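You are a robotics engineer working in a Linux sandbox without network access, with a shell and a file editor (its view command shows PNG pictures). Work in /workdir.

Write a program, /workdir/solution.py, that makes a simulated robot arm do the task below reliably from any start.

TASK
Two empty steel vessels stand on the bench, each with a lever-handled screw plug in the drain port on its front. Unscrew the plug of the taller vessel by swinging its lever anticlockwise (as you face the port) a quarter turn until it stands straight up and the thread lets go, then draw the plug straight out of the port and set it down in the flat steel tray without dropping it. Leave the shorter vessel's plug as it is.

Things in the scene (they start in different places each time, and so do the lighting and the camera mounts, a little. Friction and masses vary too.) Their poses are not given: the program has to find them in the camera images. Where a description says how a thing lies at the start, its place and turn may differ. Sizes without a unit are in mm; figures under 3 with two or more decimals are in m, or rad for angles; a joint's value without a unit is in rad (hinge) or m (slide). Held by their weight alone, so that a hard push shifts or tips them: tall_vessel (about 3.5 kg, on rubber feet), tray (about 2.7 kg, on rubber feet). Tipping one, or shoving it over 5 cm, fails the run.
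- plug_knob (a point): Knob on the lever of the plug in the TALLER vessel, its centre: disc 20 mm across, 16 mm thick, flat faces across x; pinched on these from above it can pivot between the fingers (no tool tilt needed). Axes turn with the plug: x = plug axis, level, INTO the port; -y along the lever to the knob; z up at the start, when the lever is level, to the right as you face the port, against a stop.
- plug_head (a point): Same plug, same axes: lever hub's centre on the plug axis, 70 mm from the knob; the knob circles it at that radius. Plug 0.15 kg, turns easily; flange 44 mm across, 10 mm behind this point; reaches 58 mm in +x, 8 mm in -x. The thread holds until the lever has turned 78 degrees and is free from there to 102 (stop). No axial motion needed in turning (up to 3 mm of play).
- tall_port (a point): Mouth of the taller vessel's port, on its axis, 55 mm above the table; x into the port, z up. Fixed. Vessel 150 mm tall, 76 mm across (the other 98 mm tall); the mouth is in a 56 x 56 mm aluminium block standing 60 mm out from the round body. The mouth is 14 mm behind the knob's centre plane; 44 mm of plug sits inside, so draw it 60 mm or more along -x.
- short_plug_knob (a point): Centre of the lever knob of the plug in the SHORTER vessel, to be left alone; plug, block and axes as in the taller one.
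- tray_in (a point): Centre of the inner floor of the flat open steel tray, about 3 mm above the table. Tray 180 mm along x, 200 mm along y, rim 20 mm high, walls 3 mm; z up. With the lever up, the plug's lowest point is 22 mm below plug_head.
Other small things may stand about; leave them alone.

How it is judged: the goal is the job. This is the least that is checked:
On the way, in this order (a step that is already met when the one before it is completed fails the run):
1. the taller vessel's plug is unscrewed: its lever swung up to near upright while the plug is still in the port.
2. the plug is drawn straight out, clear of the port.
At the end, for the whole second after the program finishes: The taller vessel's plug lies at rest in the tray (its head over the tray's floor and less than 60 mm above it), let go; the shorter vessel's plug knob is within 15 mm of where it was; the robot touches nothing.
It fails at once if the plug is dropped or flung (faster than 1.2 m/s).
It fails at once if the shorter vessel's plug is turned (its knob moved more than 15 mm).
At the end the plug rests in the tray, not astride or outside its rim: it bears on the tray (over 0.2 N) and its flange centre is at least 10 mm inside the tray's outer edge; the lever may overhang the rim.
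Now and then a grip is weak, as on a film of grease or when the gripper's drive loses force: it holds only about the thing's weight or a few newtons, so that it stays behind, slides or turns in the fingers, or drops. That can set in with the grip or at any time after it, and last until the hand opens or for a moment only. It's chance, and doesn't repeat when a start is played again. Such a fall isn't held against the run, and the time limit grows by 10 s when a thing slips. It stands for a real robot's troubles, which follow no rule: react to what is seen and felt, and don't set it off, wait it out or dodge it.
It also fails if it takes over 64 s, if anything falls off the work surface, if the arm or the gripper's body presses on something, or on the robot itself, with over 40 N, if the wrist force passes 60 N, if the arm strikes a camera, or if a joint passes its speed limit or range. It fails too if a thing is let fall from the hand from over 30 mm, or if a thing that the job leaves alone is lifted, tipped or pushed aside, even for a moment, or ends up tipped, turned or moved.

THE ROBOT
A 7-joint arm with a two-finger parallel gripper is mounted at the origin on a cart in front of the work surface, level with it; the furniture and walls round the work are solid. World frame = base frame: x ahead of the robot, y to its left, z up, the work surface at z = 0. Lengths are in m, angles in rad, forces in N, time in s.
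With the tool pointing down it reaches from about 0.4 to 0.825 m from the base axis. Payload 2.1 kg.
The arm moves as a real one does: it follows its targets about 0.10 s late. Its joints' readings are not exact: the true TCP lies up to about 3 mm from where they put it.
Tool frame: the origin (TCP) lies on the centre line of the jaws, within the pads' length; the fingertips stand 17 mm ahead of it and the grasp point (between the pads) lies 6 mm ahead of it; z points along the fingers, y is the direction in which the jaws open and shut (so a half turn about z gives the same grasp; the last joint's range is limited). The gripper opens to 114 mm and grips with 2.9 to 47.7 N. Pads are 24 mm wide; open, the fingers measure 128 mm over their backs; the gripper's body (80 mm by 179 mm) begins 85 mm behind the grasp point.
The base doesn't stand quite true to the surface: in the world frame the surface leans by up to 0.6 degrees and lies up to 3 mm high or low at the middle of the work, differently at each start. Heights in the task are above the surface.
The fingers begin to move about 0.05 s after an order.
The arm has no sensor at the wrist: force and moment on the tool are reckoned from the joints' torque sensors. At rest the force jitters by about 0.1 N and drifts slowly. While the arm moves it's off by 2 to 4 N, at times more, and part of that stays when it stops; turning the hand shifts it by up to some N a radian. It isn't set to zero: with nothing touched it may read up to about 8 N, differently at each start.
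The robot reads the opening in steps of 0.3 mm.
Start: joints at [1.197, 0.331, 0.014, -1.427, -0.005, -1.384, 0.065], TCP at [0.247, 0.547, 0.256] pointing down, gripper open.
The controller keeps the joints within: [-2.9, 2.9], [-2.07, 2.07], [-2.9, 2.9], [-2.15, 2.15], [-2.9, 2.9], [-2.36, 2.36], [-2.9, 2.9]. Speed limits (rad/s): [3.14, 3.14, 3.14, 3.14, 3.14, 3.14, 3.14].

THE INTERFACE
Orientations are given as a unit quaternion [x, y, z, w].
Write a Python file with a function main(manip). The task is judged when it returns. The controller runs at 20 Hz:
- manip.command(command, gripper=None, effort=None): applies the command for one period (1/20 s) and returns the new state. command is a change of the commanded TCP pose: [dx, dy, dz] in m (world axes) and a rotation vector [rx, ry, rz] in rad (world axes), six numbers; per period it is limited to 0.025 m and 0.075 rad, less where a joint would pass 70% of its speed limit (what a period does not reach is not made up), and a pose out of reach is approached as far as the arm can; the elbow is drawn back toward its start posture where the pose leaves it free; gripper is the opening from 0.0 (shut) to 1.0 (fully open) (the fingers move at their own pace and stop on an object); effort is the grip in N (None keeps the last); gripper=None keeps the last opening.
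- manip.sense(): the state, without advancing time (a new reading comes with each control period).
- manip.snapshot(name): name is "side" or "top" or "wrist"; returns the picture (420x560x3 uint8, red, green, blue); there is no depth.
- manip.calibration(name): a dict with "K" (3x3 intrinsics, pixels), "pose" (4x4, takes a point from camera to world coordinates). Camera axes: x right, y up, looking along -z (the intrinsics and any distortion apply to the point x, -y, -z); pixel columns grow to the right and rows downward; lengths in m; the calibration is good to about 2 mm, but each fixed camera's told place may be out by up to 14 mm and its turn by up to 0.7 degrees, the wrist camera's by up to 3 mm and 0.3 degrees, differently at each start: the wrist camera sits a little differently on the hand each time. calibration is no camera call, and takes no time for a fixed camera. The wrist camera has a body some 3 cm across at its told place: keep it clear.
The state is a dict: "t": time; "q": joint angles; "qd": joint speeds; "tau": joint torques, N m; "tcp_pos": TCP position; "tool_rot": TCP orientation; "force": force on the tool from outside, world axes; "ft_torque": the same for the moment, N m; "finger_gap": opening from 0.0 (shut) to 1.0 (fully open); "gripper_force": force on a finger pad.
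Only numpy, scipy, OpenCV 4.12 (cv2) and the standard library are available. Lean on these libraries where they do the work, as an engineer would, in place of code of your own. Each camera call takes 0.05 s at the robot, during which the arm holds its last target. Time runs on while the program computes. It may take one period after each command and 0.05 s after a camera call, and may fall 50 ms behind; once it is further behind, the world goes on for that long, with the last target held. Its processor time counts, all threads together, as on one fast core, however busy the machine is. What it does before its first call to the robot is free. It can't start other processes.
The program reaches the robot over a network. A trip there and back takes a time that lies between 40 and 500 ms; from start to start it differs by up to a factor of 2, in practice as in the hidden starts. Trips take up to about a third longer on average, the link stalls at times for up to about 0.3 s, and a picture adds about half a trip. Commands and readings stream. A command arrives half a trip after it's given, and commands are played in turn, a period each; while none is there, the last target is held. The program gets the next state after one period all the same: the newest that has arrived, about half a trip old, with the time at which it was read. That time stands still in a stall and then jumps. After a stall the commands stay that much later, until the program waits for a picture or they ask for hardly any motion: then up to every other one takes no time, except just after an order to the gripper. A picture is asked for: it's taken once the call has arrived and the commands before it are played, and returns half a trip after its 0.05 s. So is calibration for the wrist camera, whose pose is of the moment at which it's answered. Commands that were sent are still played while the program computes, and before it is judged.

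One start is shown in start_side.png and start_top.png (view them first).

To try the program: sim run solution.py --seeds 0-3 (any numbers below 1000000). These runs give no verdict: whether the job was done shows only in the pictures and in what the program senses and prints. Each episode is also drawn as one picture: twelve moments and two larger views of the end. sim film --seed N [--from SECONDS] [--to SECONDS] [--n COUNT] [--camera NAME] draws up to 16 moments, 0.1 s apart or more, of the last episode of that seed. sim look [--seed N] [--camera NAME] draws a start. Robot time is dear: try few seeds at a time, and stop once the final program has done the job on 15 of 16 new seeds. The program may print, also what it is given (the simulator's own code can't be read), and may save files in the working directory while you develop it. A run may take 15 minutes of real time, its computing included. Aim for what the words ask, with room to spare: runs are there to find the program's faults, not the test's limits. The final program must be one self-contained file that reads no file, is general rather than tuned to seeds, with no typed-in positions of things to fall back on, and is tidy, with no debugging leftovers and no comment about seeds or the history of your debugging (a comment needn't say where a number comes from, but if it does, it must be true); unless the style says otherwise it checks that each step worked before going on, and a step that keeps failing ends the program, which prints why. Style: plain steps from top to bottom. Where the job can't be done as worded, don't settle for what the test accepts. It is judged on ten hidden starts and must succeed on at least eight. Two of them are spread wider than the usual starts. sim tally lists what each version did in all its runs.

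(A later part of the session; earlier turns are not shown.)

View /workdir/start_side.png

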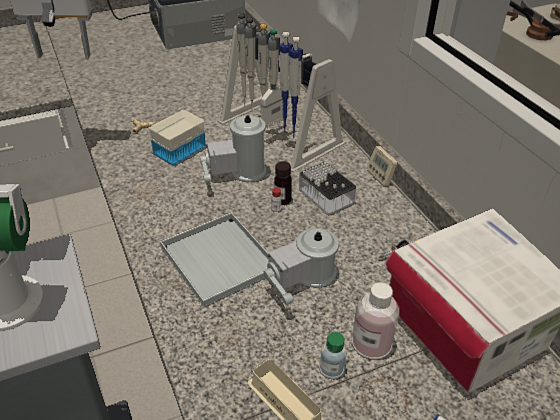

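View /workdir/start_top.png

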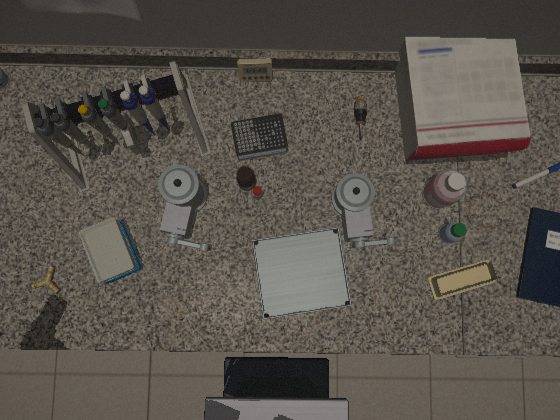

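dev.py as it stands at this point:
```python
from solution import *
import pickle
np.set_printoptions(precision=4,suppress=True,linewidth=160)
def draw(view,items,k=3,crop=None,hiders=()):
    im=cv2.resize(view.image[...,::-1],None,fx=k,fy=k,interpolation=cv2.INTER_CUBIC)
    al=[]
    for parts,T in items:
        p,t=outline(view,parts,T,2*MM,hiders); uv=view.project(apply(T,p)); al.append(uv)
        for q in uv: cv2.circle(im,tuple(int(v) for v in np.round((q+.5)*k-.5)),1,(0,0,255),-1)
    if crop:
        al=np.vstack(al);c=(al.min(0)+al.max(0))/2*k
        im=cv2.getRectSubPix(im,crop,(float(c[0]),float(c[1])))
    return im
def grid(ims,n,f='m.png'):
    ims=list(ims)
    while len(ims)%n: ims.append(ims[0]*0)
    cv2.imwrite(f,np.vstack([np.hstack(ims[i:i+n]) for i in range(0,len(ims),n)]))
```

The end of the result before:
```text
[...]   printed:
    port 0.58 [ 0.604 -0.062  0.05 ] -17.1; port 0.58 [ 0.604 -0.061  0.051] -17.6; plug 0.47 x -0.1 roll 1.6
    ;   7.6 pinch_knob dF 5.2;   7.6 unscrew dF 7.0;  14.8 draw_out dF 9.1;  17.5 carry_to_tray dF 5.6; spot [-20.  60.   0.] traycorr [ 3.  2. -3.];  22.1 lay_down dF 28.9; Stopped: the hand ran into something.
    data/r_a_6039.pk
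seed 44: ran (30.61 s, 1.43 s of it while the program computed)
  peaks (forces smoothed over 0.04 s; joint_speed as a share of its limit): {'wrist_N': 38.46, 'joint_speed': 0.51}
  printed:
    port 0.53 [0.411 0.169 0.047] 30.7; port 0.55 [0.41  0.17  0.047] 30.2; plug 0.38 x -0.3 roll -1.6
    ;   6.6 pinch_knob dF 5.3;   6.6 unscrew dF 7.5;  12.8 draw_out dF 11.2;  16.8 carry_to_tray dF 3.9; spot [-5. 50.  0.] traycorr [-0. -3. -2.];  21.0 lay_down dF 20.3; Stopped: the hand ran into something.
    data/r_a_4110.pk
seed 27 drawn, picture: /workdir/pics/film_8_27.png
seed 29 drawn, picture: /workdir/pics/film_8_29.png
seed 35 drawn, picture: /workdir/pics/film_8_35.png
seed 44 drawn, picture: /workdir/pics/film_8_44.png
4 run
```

```bash
cd /workdir; cat > show.py <<'E'
from dev import *
import sys
L=pickle.load(open(sys.argv[1],'rb'));tags=sys.argv[2].split(',');k=int(sys.argv[3])
P=[e for e in L['ev'] if e[0]=='fit_port'][1][2][1]
for i,(tag,T,s) in enumerate(L['log']):
    if (tag in tags) and i%k==0: print(tag[:6],round(s['t'],2),(local(P,T[:3,3])*1e3).round(1),(local(P,s['tcp_pos'])*1e3).round(1),(s['force']@P[:3,:3]).round(1),round(s['finger_gap']*114,1),round(s['gripper_force'],1),s['q'][[3,6]].round(2))
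E
python3 show.py data/r_a_5046.pk draw_out 3;python3 show.py data/r_a_6039.pk lay_down 3; python3 show.py data/r_a_3965.pk draw_out,lay_down 3
```

View /workdir/pics/film_8_35.png

```text
draw_o 11.88 [-0.5  0.  78. ] [-0.8  1.1 78.5] [-4.  -1.4  4. ] 16.1 8.0 [-1.64 -0.6 ]
draw_o 12.03 [-0.8  0.  78. ] [-0.6  0.9 78.6] [-3.9 -1.   4.1] 16.1 28.0 [-1.64 -0.6 ]
draw_o 12.18 [-2.4 -0.  78. ] [-0.6  1.  78.6] [-3.7 -0.5  4. ] 16.1 28.0 [-1.64 -0.6 ]
draw_o 12.33 [-5.3  0.  78. ] [-0.7  1.1 78.6] [-3.4 -1.1  2.4] 16.1 28.0 [-1.64 -0.6 ]
draw_o 12.47 [-9.2  0.  78. ] [-1.3  1.  78.3] [-1.9 -1.   3.7] 16.1 28.0 [-1.64 -0.59]
draw_o 12.64 [-13.9   0.   78. ] [-2.4  0.3 78.1] [ 0.1 -0.2  2.5] 16.1 28.0 [-1.65 -0.59]
draw_o 12.79 [-19.2   0.   78. ] [-10.6   0.5  78.1] [1.5 0.8 4.3] 16.1 28.0 [-1.66 -0.58]
draw_o 12.94 [-25.  -0.  78.] [-18.2   0.6  77.9] [0.4 1.  2.5] 16.1 28.0 [-1.67 -0.57]
draw_o 13.09 [-31.1   0.   78. ] [-33.2   1.3  75.4] [-0.1 -1.4 -0.9] 15.8 28.0 [-1.69 -0.56]
draw_o 13.24 [-37.3  -0.   78. ] [-34.1   1.2  76.7] [ 0.1  0.4 -3. ] 15.8 28.0 [-1.69 -0.55]
draw_o 13.39 [-43.4  -0.   78. ] [-39.3   1.1  77.5] [ 1.1  1.5 -2.7] 15.8 28.0 [-1.7  -0.54]
draw_o 13.54 [-49.3  -0.   78. ] [-43.   -0.3  78. ] [-0.3  0.6 -1.7] 15.8 28.0 [-1.71 -0.53]
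draw_o 13.68 [-54.6  -0.   78. ] [-45.8  -1.9  78.3] [-0.2  0.3 -2.4] 16.1 28.0 [-1.72 -0.52]
draw_o 13.84 [-59.3  -0.   78. ] [-48.9  -4.1  78.5] [ 1.8 -1.1 -3.5] 16.1 28.0 [-1.73 -0.52]
draw_o 13.99 [-57.9  -1.5  78.2] [-51.7  -5.2  78.7] [ 5.8 -2.9 -1.6] 16.1 28.1 [-1.73 -0.51]
draw_o 14.13 [-49.8  -4.5  78.6] [-52.4  -6.5  78.7] [ 4.1 -3.3 -3.4] 16.1 28.0 [-1.74 -0.51]
draw_o 14.27 [-49.8  -4.5  78.6] [-51.4  -7.4  78.6] [-0.  -1.6 -3.1] 15.8 28.0 [-1.74 -0.51]
draw_o 14.44 [-49.8  -4.5  78.6] [-50.5  -6.3  78.9] [-0.6 -2.9 -1.7] 15.8 28.0 [-1.73 -0.51]
draw_o 14.59 [-50.1  -4.4  78.6] [-50.   -5.6  78.8] [-0.4 -3.4 -1.9] 15.8 28.0 [-1.73 -0.51]
draw_o 14.73 [-53.4  -3.6  78.5] [-49.9  -5.4  78.7] [-1.  -3.4 -0.9] 15.8 28.0 [-1.73 -0.51]
draw_o 14.89 [-58.9  -2.2  78.3] [-50.2  -4.8  78.7] [ 0.4 -4.7 -2. ] 16.1 28.0 [-1.73 -0.51]
draw_o 15.04 [-64.4  -0.9  78.1] [-51.2  -4.1  78.8] [ 4.  -6.  -0.6] 16.1 28.1 [-1.73 -0.5 ]
draw_o 15.19 [-67.7  -0.1  78. ] [-55.2  -2.7  78.7] [ 5.6 -3.9 -1.2] 16.1 28.1 [-1.74 -0.5 ]
draw_o 15.33 [-68.  -0.  78.] [-58.2  -2.1  78.5] [ 4.7 -4.  -1.2] 16.4 28.1 [-1.74 -0.5 ]
draw_o 15.47 [-68.  -0.  78.] [-58.9  -1.9  78.4] [ 5.5 -3.1 -1.1] 16.4 28.0 [-1.74 -0.5 ]
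draw_o 15.62 [-68.  -0.  78.] [-59.   -1.8  78.4] [ 5.8 -4.3 -1.6] 16.4 28.0 [-1.74 -0.5 ]
draw_o 15.78 [-68.  -0.  78.] [-59.1  -1.7  78.4] [ 6.5 -4.6 -1.4] 16.4 28.0 [-1.74 -0.5 ]
lay_do 22.27 [-227.5  203.4  168.1] [-227.6  203.4  171.1] [-1.3 -0.3 -1. ] 15.8 28.0 [-1.77 -1.13]
lay_do 22.43 [-227.3  203.7  154.6] [-227.5  203.3  170.5] [-1.3 -0.4 -1. ] 15.8 28.0 [-1.77 -1.13]
lay_do 22.56 [-227.   204.1  133.9] [-226.6  204.3  163.9] [-2.   1.1 -1. ] 15.8 28.0 [-1.77 -1.13]
lay_do 22.73 [-226.6  204.7  109.7] [-225.8  205.4  141.5] [-2.1  1.4 -0.5] 15.8 28.0 [-1.8  -1.13]
lay_do 22.85 [-226.2  205.2   86.3] [-226.3  205.   123.2] [-0.8  1.9 -0.7] 15.8 28.0 [-1.83 -1.13]
lay_do 23.02 [-225.9  205.6   67.5] [-225.9  205.6   95.1] [ 0.   1.6 -1. ] 15.8 28.0 [-1.86 -1.13]
lay_do 23.18 [-225.7  205.9   57.4] [-225.1  206.4   77.2] [-0.6  2.6 -0.1] 15.8 28.0 [-1.88 -1.13]
lay_do 23.32 [-225.7  205.9   56.6] [-225.7  206.    62.6] [-1.4  2.8  0.2] 15.8 28.0 [-1.9  -1.13]
lay_do 23.48 [-225.7  205.9   56.6] [-225.7  206.    56.9] [-1.1  3.9  0.4] 15.8 28.0 [-1.9  -1.14]
lay_do 23.63 [-225.7  205.9   56.6] [-225.7  205.9   56.7] [-1.1  2.8 -0.2] 15.8 28.0 [-1.9  -1.14]
lay_do 23.77 [-225.7  205.9   56.6] [-226.   205.7   56.5] [-0.9  2.6 -1.1] 15.8 28.0 [-1.9  -1.14]
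lay_do 23.89 [-225.7  205.9   56.6] [-226.2  205.5   56.3] [-0.8  3.  -0.7] 15.8 28.0 [-1.9  -1.14]
lay_do 24.07 [-225.7  205.9   56.6] [-226.4  205.2   56. ] [-1.9  2.5 -0.4] 15.8 28.0 [-1.9  -1.14]
lay_do 24.23 [-225.7  205.9   56.6] [-226.6  205.1   55.8] [-1.7  2.1 -0. ] 15.8 28.0 [-1.9  -1.14]
lay_do 24.38 [-225.7  205.9   56.6] [-226.1  205.6   56.3] [-1.3  2.5 -0.5] 15.8 28.0 [-1.9  -1.14]
lay_do 24.51 [-225.7  205.9   55.7] [-225.9  205.8   56.5] [-0.8  2.2 -1.4] 15.8 28.0 [-1.9  -1.14]
lay_do 24.68 [-225.7  205.9   52.1] [-225.8  205.9   56.6] [-1.1  2.2 -1.1] 15.8 28.0 [-1.9  -1.14]
lay_do 24.82 [-225.7  205.9   47.7] [-225.9  205.8   55.6] [-1.2  1.9  0.3] 15.8 28.0 [-1.9  -1.14]
lay_do 24.98 [-225.7  205.9   44.9] [-224.3  207.4   52.6] [-1.3  2.7  1. ] 15.8 28.0 [-1.9  -1.14]
lay_do 25.13 [-225.7  205.9   44.6] [-223.9  207.8   50.4] [-2.   4.5 14.4] 15.8 28.0 [-1.9  -1.15]
lay_do 25.27 [-225.7  205.9   44.6] [-223.9  207.7   50.1] [-3.1  3.5 17. ] 16.1 8.0 [-1.9  -1.15]
lay_do 25.43 [-225.7  205.9   44.6] [-223.9  207.6   50. ] [-3.4  3.6 18. ] 16.1 8.0 [-1.9  -1.14]
lay_do 25.58 [-225.4  205.1   44.6] [-224.   207.6   50. ] [-3.2  3.7 18.6] 16.1 8.0 [-1.9  -1.14]
lay_do 25.73 [-224.   201.4   44.5] [-224.   207.4   49.8] [-2.8  2.8 17. ] 16.1 8.0 [-1.9  -1.14]
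lay_do 25.88 [-221.4  194.9   44.1] [-223.6  206.8   49.7] [-1.8  2.2 15.3] 16.1 8.0 [-1.9  -1.15]
lay_do 26.03 [-218.   186.1   42.8] [-222.3  202.9   48.7] [-3.1  0.7 14.5] 16.1 8.0 [-1.9  -1.16]
lay_do 26.18 [-214.   175.8   40.2] [-219.6  195.6   46.9] [-2.4  1.5 12.1] 16.1 8.0 [-1.91 -1.17]
lay_do 26.33 [-209.6  164.5   36.1] [-215.4  184.4   44.1] [-2.2  1.5  8.6] 16.1 8.0 [-1.92 -1.19]
lay_do 26.48 [-205.2  153.1   30.3] [-211.1  172.7   40.2] [-1.1  2.2  6.4] 16.1 8.0 [-1.93 -1.21]
lay_do 26.61 [-200.9  142.1   23. ] [-207.6  163.6   36.1] [-1.   2.   4.3] 16.1 8.0 [-1.94 -1.24]
lay_do 26.78 [-197.1  132.3   14.3] [-203.7  152.1   29.4] [-0.6  2.5  2.8] 16.1 8.0 [-1.96 -1.27]
lay_do 26.93 [-193.9  124.     4.9] [-200.4  141.8   21.9] [-1.   3.6  2.9] 16.1 8.0 [-1.97 -1.3 ]
lay_do 27.07 [-191.3  117.6   -4.6] [-197.1  132.    13.2] [-1.5  3.6  4.5] 16.1 8.0 [-1.98 -1.32]
lay_do 27.23 [-189.5  112.9  -13.5] [-193.8  123.1    2.5] [-3.3  2.9  2.8] 16.1 8.0 [-2.   -1.35]
lay_do 27.38 [-188.3  109.8  -21.2] [-191.3  116.9   -6.4] [-0.   3.8  2.4] 16.1 8.0 [-2.01 -1.36]
lay_do 27.52 [-187.6  107.9  -27.1] [-189.4  112.4  -15. ] [-1.   2.1  2.6] 16.1 8.0 [-2.01 -1.38]
lay_do 27.68 [-187.2  107.   -31. ] [-188.3  109.3  -22.8] [0.4 3.9 1.6] 16.1 8.0 [-2.02 -1.39]
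lay_do 27.82 [-187.1  106.7  -32.4] [-187.7  107.9  -27.6] [-1.8  3.5  9.5] 16.1 12.5 [-2.02 -1.39]
lay_do 27.98 [-187.1  106.7  -32.4] [-187.7  107.8  -27.9] [-5.5  3.9 25.3] 16.1 21.3 [-2.02 -1.39]
lay_do 28.13 [-187.1  106.7  -32.4] [-187.6  107.8  -27.9] [-6.4  3.1 27. ] 16.1 22.7 [-2.02 -1.39]
lay_do 28.23 [-187.1  106.7  -32.4] [-187.6  107.8  -27.9] [-6.4  3.1 27. ] 16.1 22.8 [-2.02 -1.39]
lay_do 28.39 [-187.1  106.7  -32.4] [-187.6  107.8  -27.9] [-6.3  3.1 27. ] 16.1 22.8 [-2.02 -1.39]
lay_do 28.58 [-187.1  106.7  -32.4] [-187.6  107.8  -27.9] [-6.4  3.  27. ] 16.1 22.8 [-2.02 -1.39]
draw_o 15.88 [-0.5 -0.  78. ] [-1.5  0.3 78.7] [-1.2 -2.2  5.5] 16.1 8.0 [-2.03 -2.4 ]
draw_o 16.01 [-0.8 -0.  78. ] [-1.2  0.1 78.8] [-2.  -3.   7.4] 16.1 27.9 [-2.03 -2.4 ]
draw_o 16.16 [-2.4  0.  78. ] [-1.1  0.2 78.8] [-2.2 -2.8  6.2] 16.1 27.9 [-2.03 -2.4 ]
draw_o 16.32 [-5.3  0.  78. ] [-1.3  0.2 78.8] [-0.6 -1.9  4.4] 16.1 27.9 [-2.03 -2.4 ]
draw_o 16.45 [-9.1 -0.  78. ] [-1.7  0.4 78.7] [ 1.2 -2.8  3. ] 16.1 27.9 [-2.03 -2.41]
draw_o 16.6 [-13.8   0.   78. ] [-3.2  0.8 78.6] [ 2.6 -3.5  3.2] 16.1 28.0 [-2.04 -2.41]
draw_o 16.78 [-19.2  -0.   78. ] [-9.8  0.6 78.3] [ 4.  -2.9  4.5] 16.1 28.0 [-2.04 -2.42]
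draw_o 16.93 [-25.  -0.  78.] [-15.8   0.7  78. ] [ 3.7 -2.8  4.3] 16.1 28.0 [-2.05 -2.43]
draw_o 17.05 [-31.1  -0.   78. ] [-21.    2.1  77.2] [ 2.7 -2.   3.3] 16.1 28.0 [-2.06 -2.44]
draw_o 17.21 [-37.3   0.   78. ] [-30.1   1.1  76.7] [ 3.  -2.3 -0.4] 15.8 27.9 [-2.07 -2.45]
draw_o 17.34 [-43.4  -0.   78. ] [-35.1   1.3  76.8] [ 5.2 -1.2 -0.7] 15.8 27.9 [-2.07 -2.46]
draw_o 17.52 [-49.3   0.   78. ] [-40.9   1.5  77.2] [ 3.5 -2.9 -1. ] 15.8 27.9 [-2.08 -2.47]
draw_o 17.66 [-54.6  -0.   78. ] [-44.6   2.   77.4] [ 3.5 -0.2 -2.9] 15.8 27.9 [-2.08 -2.49]
draw_o 17.82 [-54.    1.   77.7] [-52.2   3.3  77.3] [ 3.   1.5 -0.2] 15.8 27.9 [-2.09 -2.5 ]
draw_o 17.98 [-46.3   3.   77.2] [-57.2   1.5  77.7] [ 2.   2.2 -0.4] 15.8 27.9 [-2.09 -2.51]
draw_o 18.13 [-46.3   3.   77.2] [-52.8   2.9  76.5] [ 2.3  1.8 -1.3] 15.8 27.9 [-2.09 -2.5 ]
draw_o 18.27 [-46.3   3.   77.2] [-45.2   3.1  76.8] [-0.5  0.2 -1.4] 15.8 27.9 [-2.09 -2.49]
draw_o 18.42 [-46.3   3.   77.2] [-46.2   3.3  77. ] [ 0.1  0.9 -0.7] 15.8 27.9 [-2.09 -2.49]
draw_o 18.53 [-46.3   3.   77.2] [-46.2   4.8  77. ] [ 1.1 -1.3  0.3] 15.8 27.9 [-2.09 -2.49]
draw_o 18.7 [-46.6   2.9  77.2] [-46.    4.7  77.1] [ 1.2 -0.2  0.4] 15.8 27.9 [-2.08 -2.49]
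draw_o 18.88 [-49.7   2.5  77.3] [-46.2   4.5  77.1] [ 1.5 -0.5 -0.1] 15.8 27.9 [-2.08 -2.49]
draw_o 19.03 [-55.1   1.8  77.5] [-47.2   3.7  77.1] [ 3.  -0.9  0. ] 15.8 27.9 [-2.08 -2.49]
draw_o 19.18 [-61.1   0.9  77.7] [-50.3   1.   77.9] [ 2.  -0.3 -0.5] 15.8 27.9 [-2.09 -2.5 ]
draw_o 19.32 [-66.    0.3  77.9] [-56.4  -0.2  77.9] [ 3.3  1.  -1.9] 15.8 27.9 [-2.09 -2.51]
draw_o 19.48 [-68.   0.  78.] [-64.1   1.2  78. ] [ 2.2 -0.2 -4.5] 15.8 27.9 [-2.1  -2.52]
draw_o 19.61 [-68.   0.  78.] [-67.5   0.5  78. ] [ 1.1  0.2 -1.6] 15.8 27.9 [-2.1  -2.52]
lay_do 25.08 [187.  294.1 170.3] [187.2 294.  171. ] [-0.6  1.4 -0.4] 15.8 27.9 [-1.88 -1.12]
lay_do 25.23 [186.7 293.9 160.7] [187.  294.  170.7] [-1.1  1.7 -0.5] 15.8 27.9 [-1.88 -1.12]
lay_do 25.39 [186.1 293.6 142.8] [188.  293.9 165.4] [0.1 1.3 0.7] 15.8 27.9 [-1.88 -1.12]
lay_do 25.52 [185.4 293.3 120. ] [188.9 293.8 151.9] [-0.9  1.1 -0.8] 15.8 27.9 [-1.9  -1.12]
lay_do 25.67 [184.6 292.9  96.1] [185.6 293.5 131.5] [-0.9 -0.5  1.1] 15.8 27.9 [-1.93 -1.12]
lay_do 25.83 [183.9 292.6  74.6] [184.3 293.1 105.2] [ 0.3  0.1 -0.5] 15.8 27.9 [-1.97 -1.12]
lay_do 25.99 [183.4 292.3  59. ] [183.4 292.7  81.3] [-1.   1.6  1. ] 15.8 27.9 [-2.   -1.11]
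lay_do 26.14 [183.2 292.2  53. ] [182.9 292.4  63.5] [-0.  -0.5 -0.9] 15.8 27.9 [-2.02 -1.11]
lay_do 26.27 [183.2 292.2  53. ] [182.8 292.2  54.7] [ 0.1 -0.5 -0.4] 15.8 27.9 [-2.03 -1.11]
lay_do 26.43 [183.2 292.2  53. ] [183.1 292.   53.1] [ 0.9  0.1 -1.3] 15.8 27.9 [-2.03 -1.12]
lay_do 26.57 [183.2 292.2  53. ] [182.6 292.1  52.7] [ 1.5 -0.1 -0.8] 15.8 27.9 [-2.03 -1.12]
lay_do 26.73 [183.2 292.2  53. ] [182.2 292.2  52.4] [ 0.7 -0.2  0.4] 15.8 27.9 [-2.03 -1.12]
lay_do 26.89 [183.2 292.2  53. ] [182.2 292.2  52.4] [ 0.6 -0.1 -0.5] 15.8 27.9 [-2.03 -1.12]
lay_do 27.03 [183.2 292.2  53. ] [182.3 292.2  52.4] [-0.   0.1 -0.9] 15.8 27.9 [-2.03 -1.12]
lay_do 27.18 [183.2 292.2  53. ] [182.6 292.3  52.6] [ 0.1  0.6 -1.2] 15.8 27.9 [-2.03 -1.12]
lay_do 27.33 [183.2 292.2  53. ] [183.  292.2  52.8] [-0.1  0.6 -1.1] 15.8 27.9 [-2.02 -1.12]
lay_do 27.5 [183.2 292.2  51.2] [183.1 292.2  52.9] [-0.5  0.4 -1.3] 15.8 27.9 [-2.02 -1.12]
lay_do 27.64 [183.2 292.2  47. ] [183.3 292.2  52.3] [-0.8  1.3  1. ] 15.8 27.9 [-2.02 -1.13]
lay_do 27.78 [183.3 292.2  46.8] [184.8 291.9  51.9] [-4.2  1.  13.7] 15.8 27.8 [-2.02 -1.13]
lay_do 27.93 [183.6 292.1  52.2] [187.4 291.2  51.6] [-6.5  0.5 22.6] 15.8 27.9 [-2.02 -1.13]
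lay_do 28.09 [183.6 292.1  52.2] [187.1 291.4  52.1] [-1.6 -0.9  2.3] 15.8 27.9 [-2.02 -1.12]
lay_do 28.21 [183.6 292.1  52.2] [187.  291.3  52.1] [-1.8 -1.4  1.9] 15.8 27.9 [-2.02 -1.12]
lay_do 28.38 [183.6 292.1  52.2] [185.6 291.6  52.2] [-1.5 -0.6  1.4] 15.8 27.9 [-2.02 -1.13]
lay_do 28.54 [183.6 292.1  52.2] [184.6 291.9  52.2] [-0.5  0.   0.5] 15.8 27.9 [-2.02 -1.13]
lay_do 28.69 [183.6 292.1  52.2] [184.1 292.1  52.2] [-0.5  0.4  1. ] 15.8 27.9 [-2.02 -1.13]
lay_do 28.84 [183.6 292.1  52.2] [183.6 292.2  52.3] [-0.2  0.   0.1] 15.8 27.9 [-2.02 -1.13]
lay_do 28.99 [183.6 292.1  52.2] [183.3 292.3  52.3] [-0.6 -0.1  0.1] 15.8 27.9 [-2.02 -1.13]
lay_do 29.13 [183.6 292.1  52.2] [183.1 292.3  52.3] [-0.9 -0.7  0.2] 15.8 27.9 [-2.02 -1.13]
lay_do 29.27 [183.5 292.2  50.4] [183.3 292.3  52.3] [-0.8 -0.7  0.2] 16.1 8.0 [-2.02 -1.13]
lay_do 29.36 [183.4 292.2  46.6] [183.3 292.2  52.2] [-0.8 -0.8  1.2] 16.1 8.0 [-2.02 -1.13]
lay_do 29.58 [183.2 292.2  42.8] [184.1 291.7  51.9] [-1.3  0.4 15.2] 16.1 8.0 [-2.01 -1.14]
lay_do 29.7 [183.2 292.2  41. ] [184.7 291.8  50.5] [-2.9  1.2 17.4] 16.1 8.0 [-2.01 -1.14]
lay_do 29.89 [182.4 290.6  41. ] [185.8 292.5  46.9] [-1.5  1.9 16.3] 16.1 8.0 [-2.02 -1.14]
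lay_do 30.05 [180.2 286.1  40.8] [185.8 292.2  46.1] [-1.   2.9 15.8] 16.1 8.0 [-2.02 -1.14]
lay_do 30.18 [176.8 279.   40.1] [184.6 290.6  45.5] [-1.   2.6 13.4] 16.1 8.0 [-2.02 -1.15]
lay_do 30.34 [172.5 270.   38.5] [181.2 284.6  43.9] [-1.1  1.5 13.5] 16.1 8.0 [-2.02 -1.16]
lay_do 30.49 [167.5 259.6  35.5] [176.7 276.2  41.6] [-1.7  2.5  9.4] 16.1 8.0 [-2.03 -1.18]
lay_do 30.62 [162.2 248.5  30.8] [171.8 266.8  38.6] [0.  2.  3.8] 16.1 8.0 [-2.04 -1.21]
lay_do 30.78 [156.9 237.5  24.5] [166.4 256.3  34. ] [0.1 1.6 0.2] 16.1 8.0 [-2.05 -1.24]
lay_do 30.93 [151.9 227.3  16.6] [162.5 246.4  29.2] [0.5 1.4 1.6] 16.1 8.0 [-2.07 -1.26]
lay_do 31.08 [147.6 218.2   7.6] [156.2 234.4  22.2] [1.2 0.2 0.1] 16.1 8.0 [-2.08 -1.29]
lay_do 31.21 [144.  210.8  -1.9] [151.7 225.6  15.1] [ 1.1  0.4 -0.1] 15.8 8.0 [-2.09 -1.32]
lay_do 31.38 [141.3 205.2 -11.2] [146.5 215.3   4.2] [1.2 2.5 0.4] 15.8 8.0 [-2.1  -1.35]
lay_do 31.54 [139.4 201.2 -19.8] [142.9 208.2  -5.9] [0.2 1.1 1.3] 15.8 8.0 [-2.11 -1.37]
lay_do 31.63 [138.1 198.6 -27. ] [141.3 205.  -11.6] [-0.4  1.1  0.8] 15.8 8.0 [-2.11 -1.39]
lay_do 31.83 [137.4 197.1 -32.3] [139.  200.1 -22.6] [0.8 0.9 0.4] 15.8 8.0 [-2.12 -1.41]
lay_do 31.99 [137.1 196.5 -35.3] [138.6 199.3 -25.2] [-4.7  8.4 36.6] 15.8 26.3 [-2.12 -1.42]
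lay_do 32.14 [137.6 197.3 -32.4] [138.6 199.2 -25.3] [-7.9 12.  46.5] 15.8 31.1 [-2.12 -1.43]
lay_do 32.28 [138.7 199.2 -25.2] [138.7 199.1 -25.4] [-11.   13.6  54.7] 15.8 35.2 [-2.12 -1.44]
lay_do 32.42 [138.7 199.2 -25.2] [138.7 199.2 -25.1] [-3.2  6.1 32.4] 15.8 24.2 [-2.11 -1.43]
lay_do 32.56 [138.7 199.2 -25.2] [138.6 199.3 -24.8] [ 2.1  2.2 12.6] 15.8 13.7 [-2.11 -1.43]
lay_do 32.73 [138.7 199.2 -25.2] [138.6 199.3 -24.8] [ 2.1  2.2 11.9] 15.8 13.5 [-2.11 -1.43]
```

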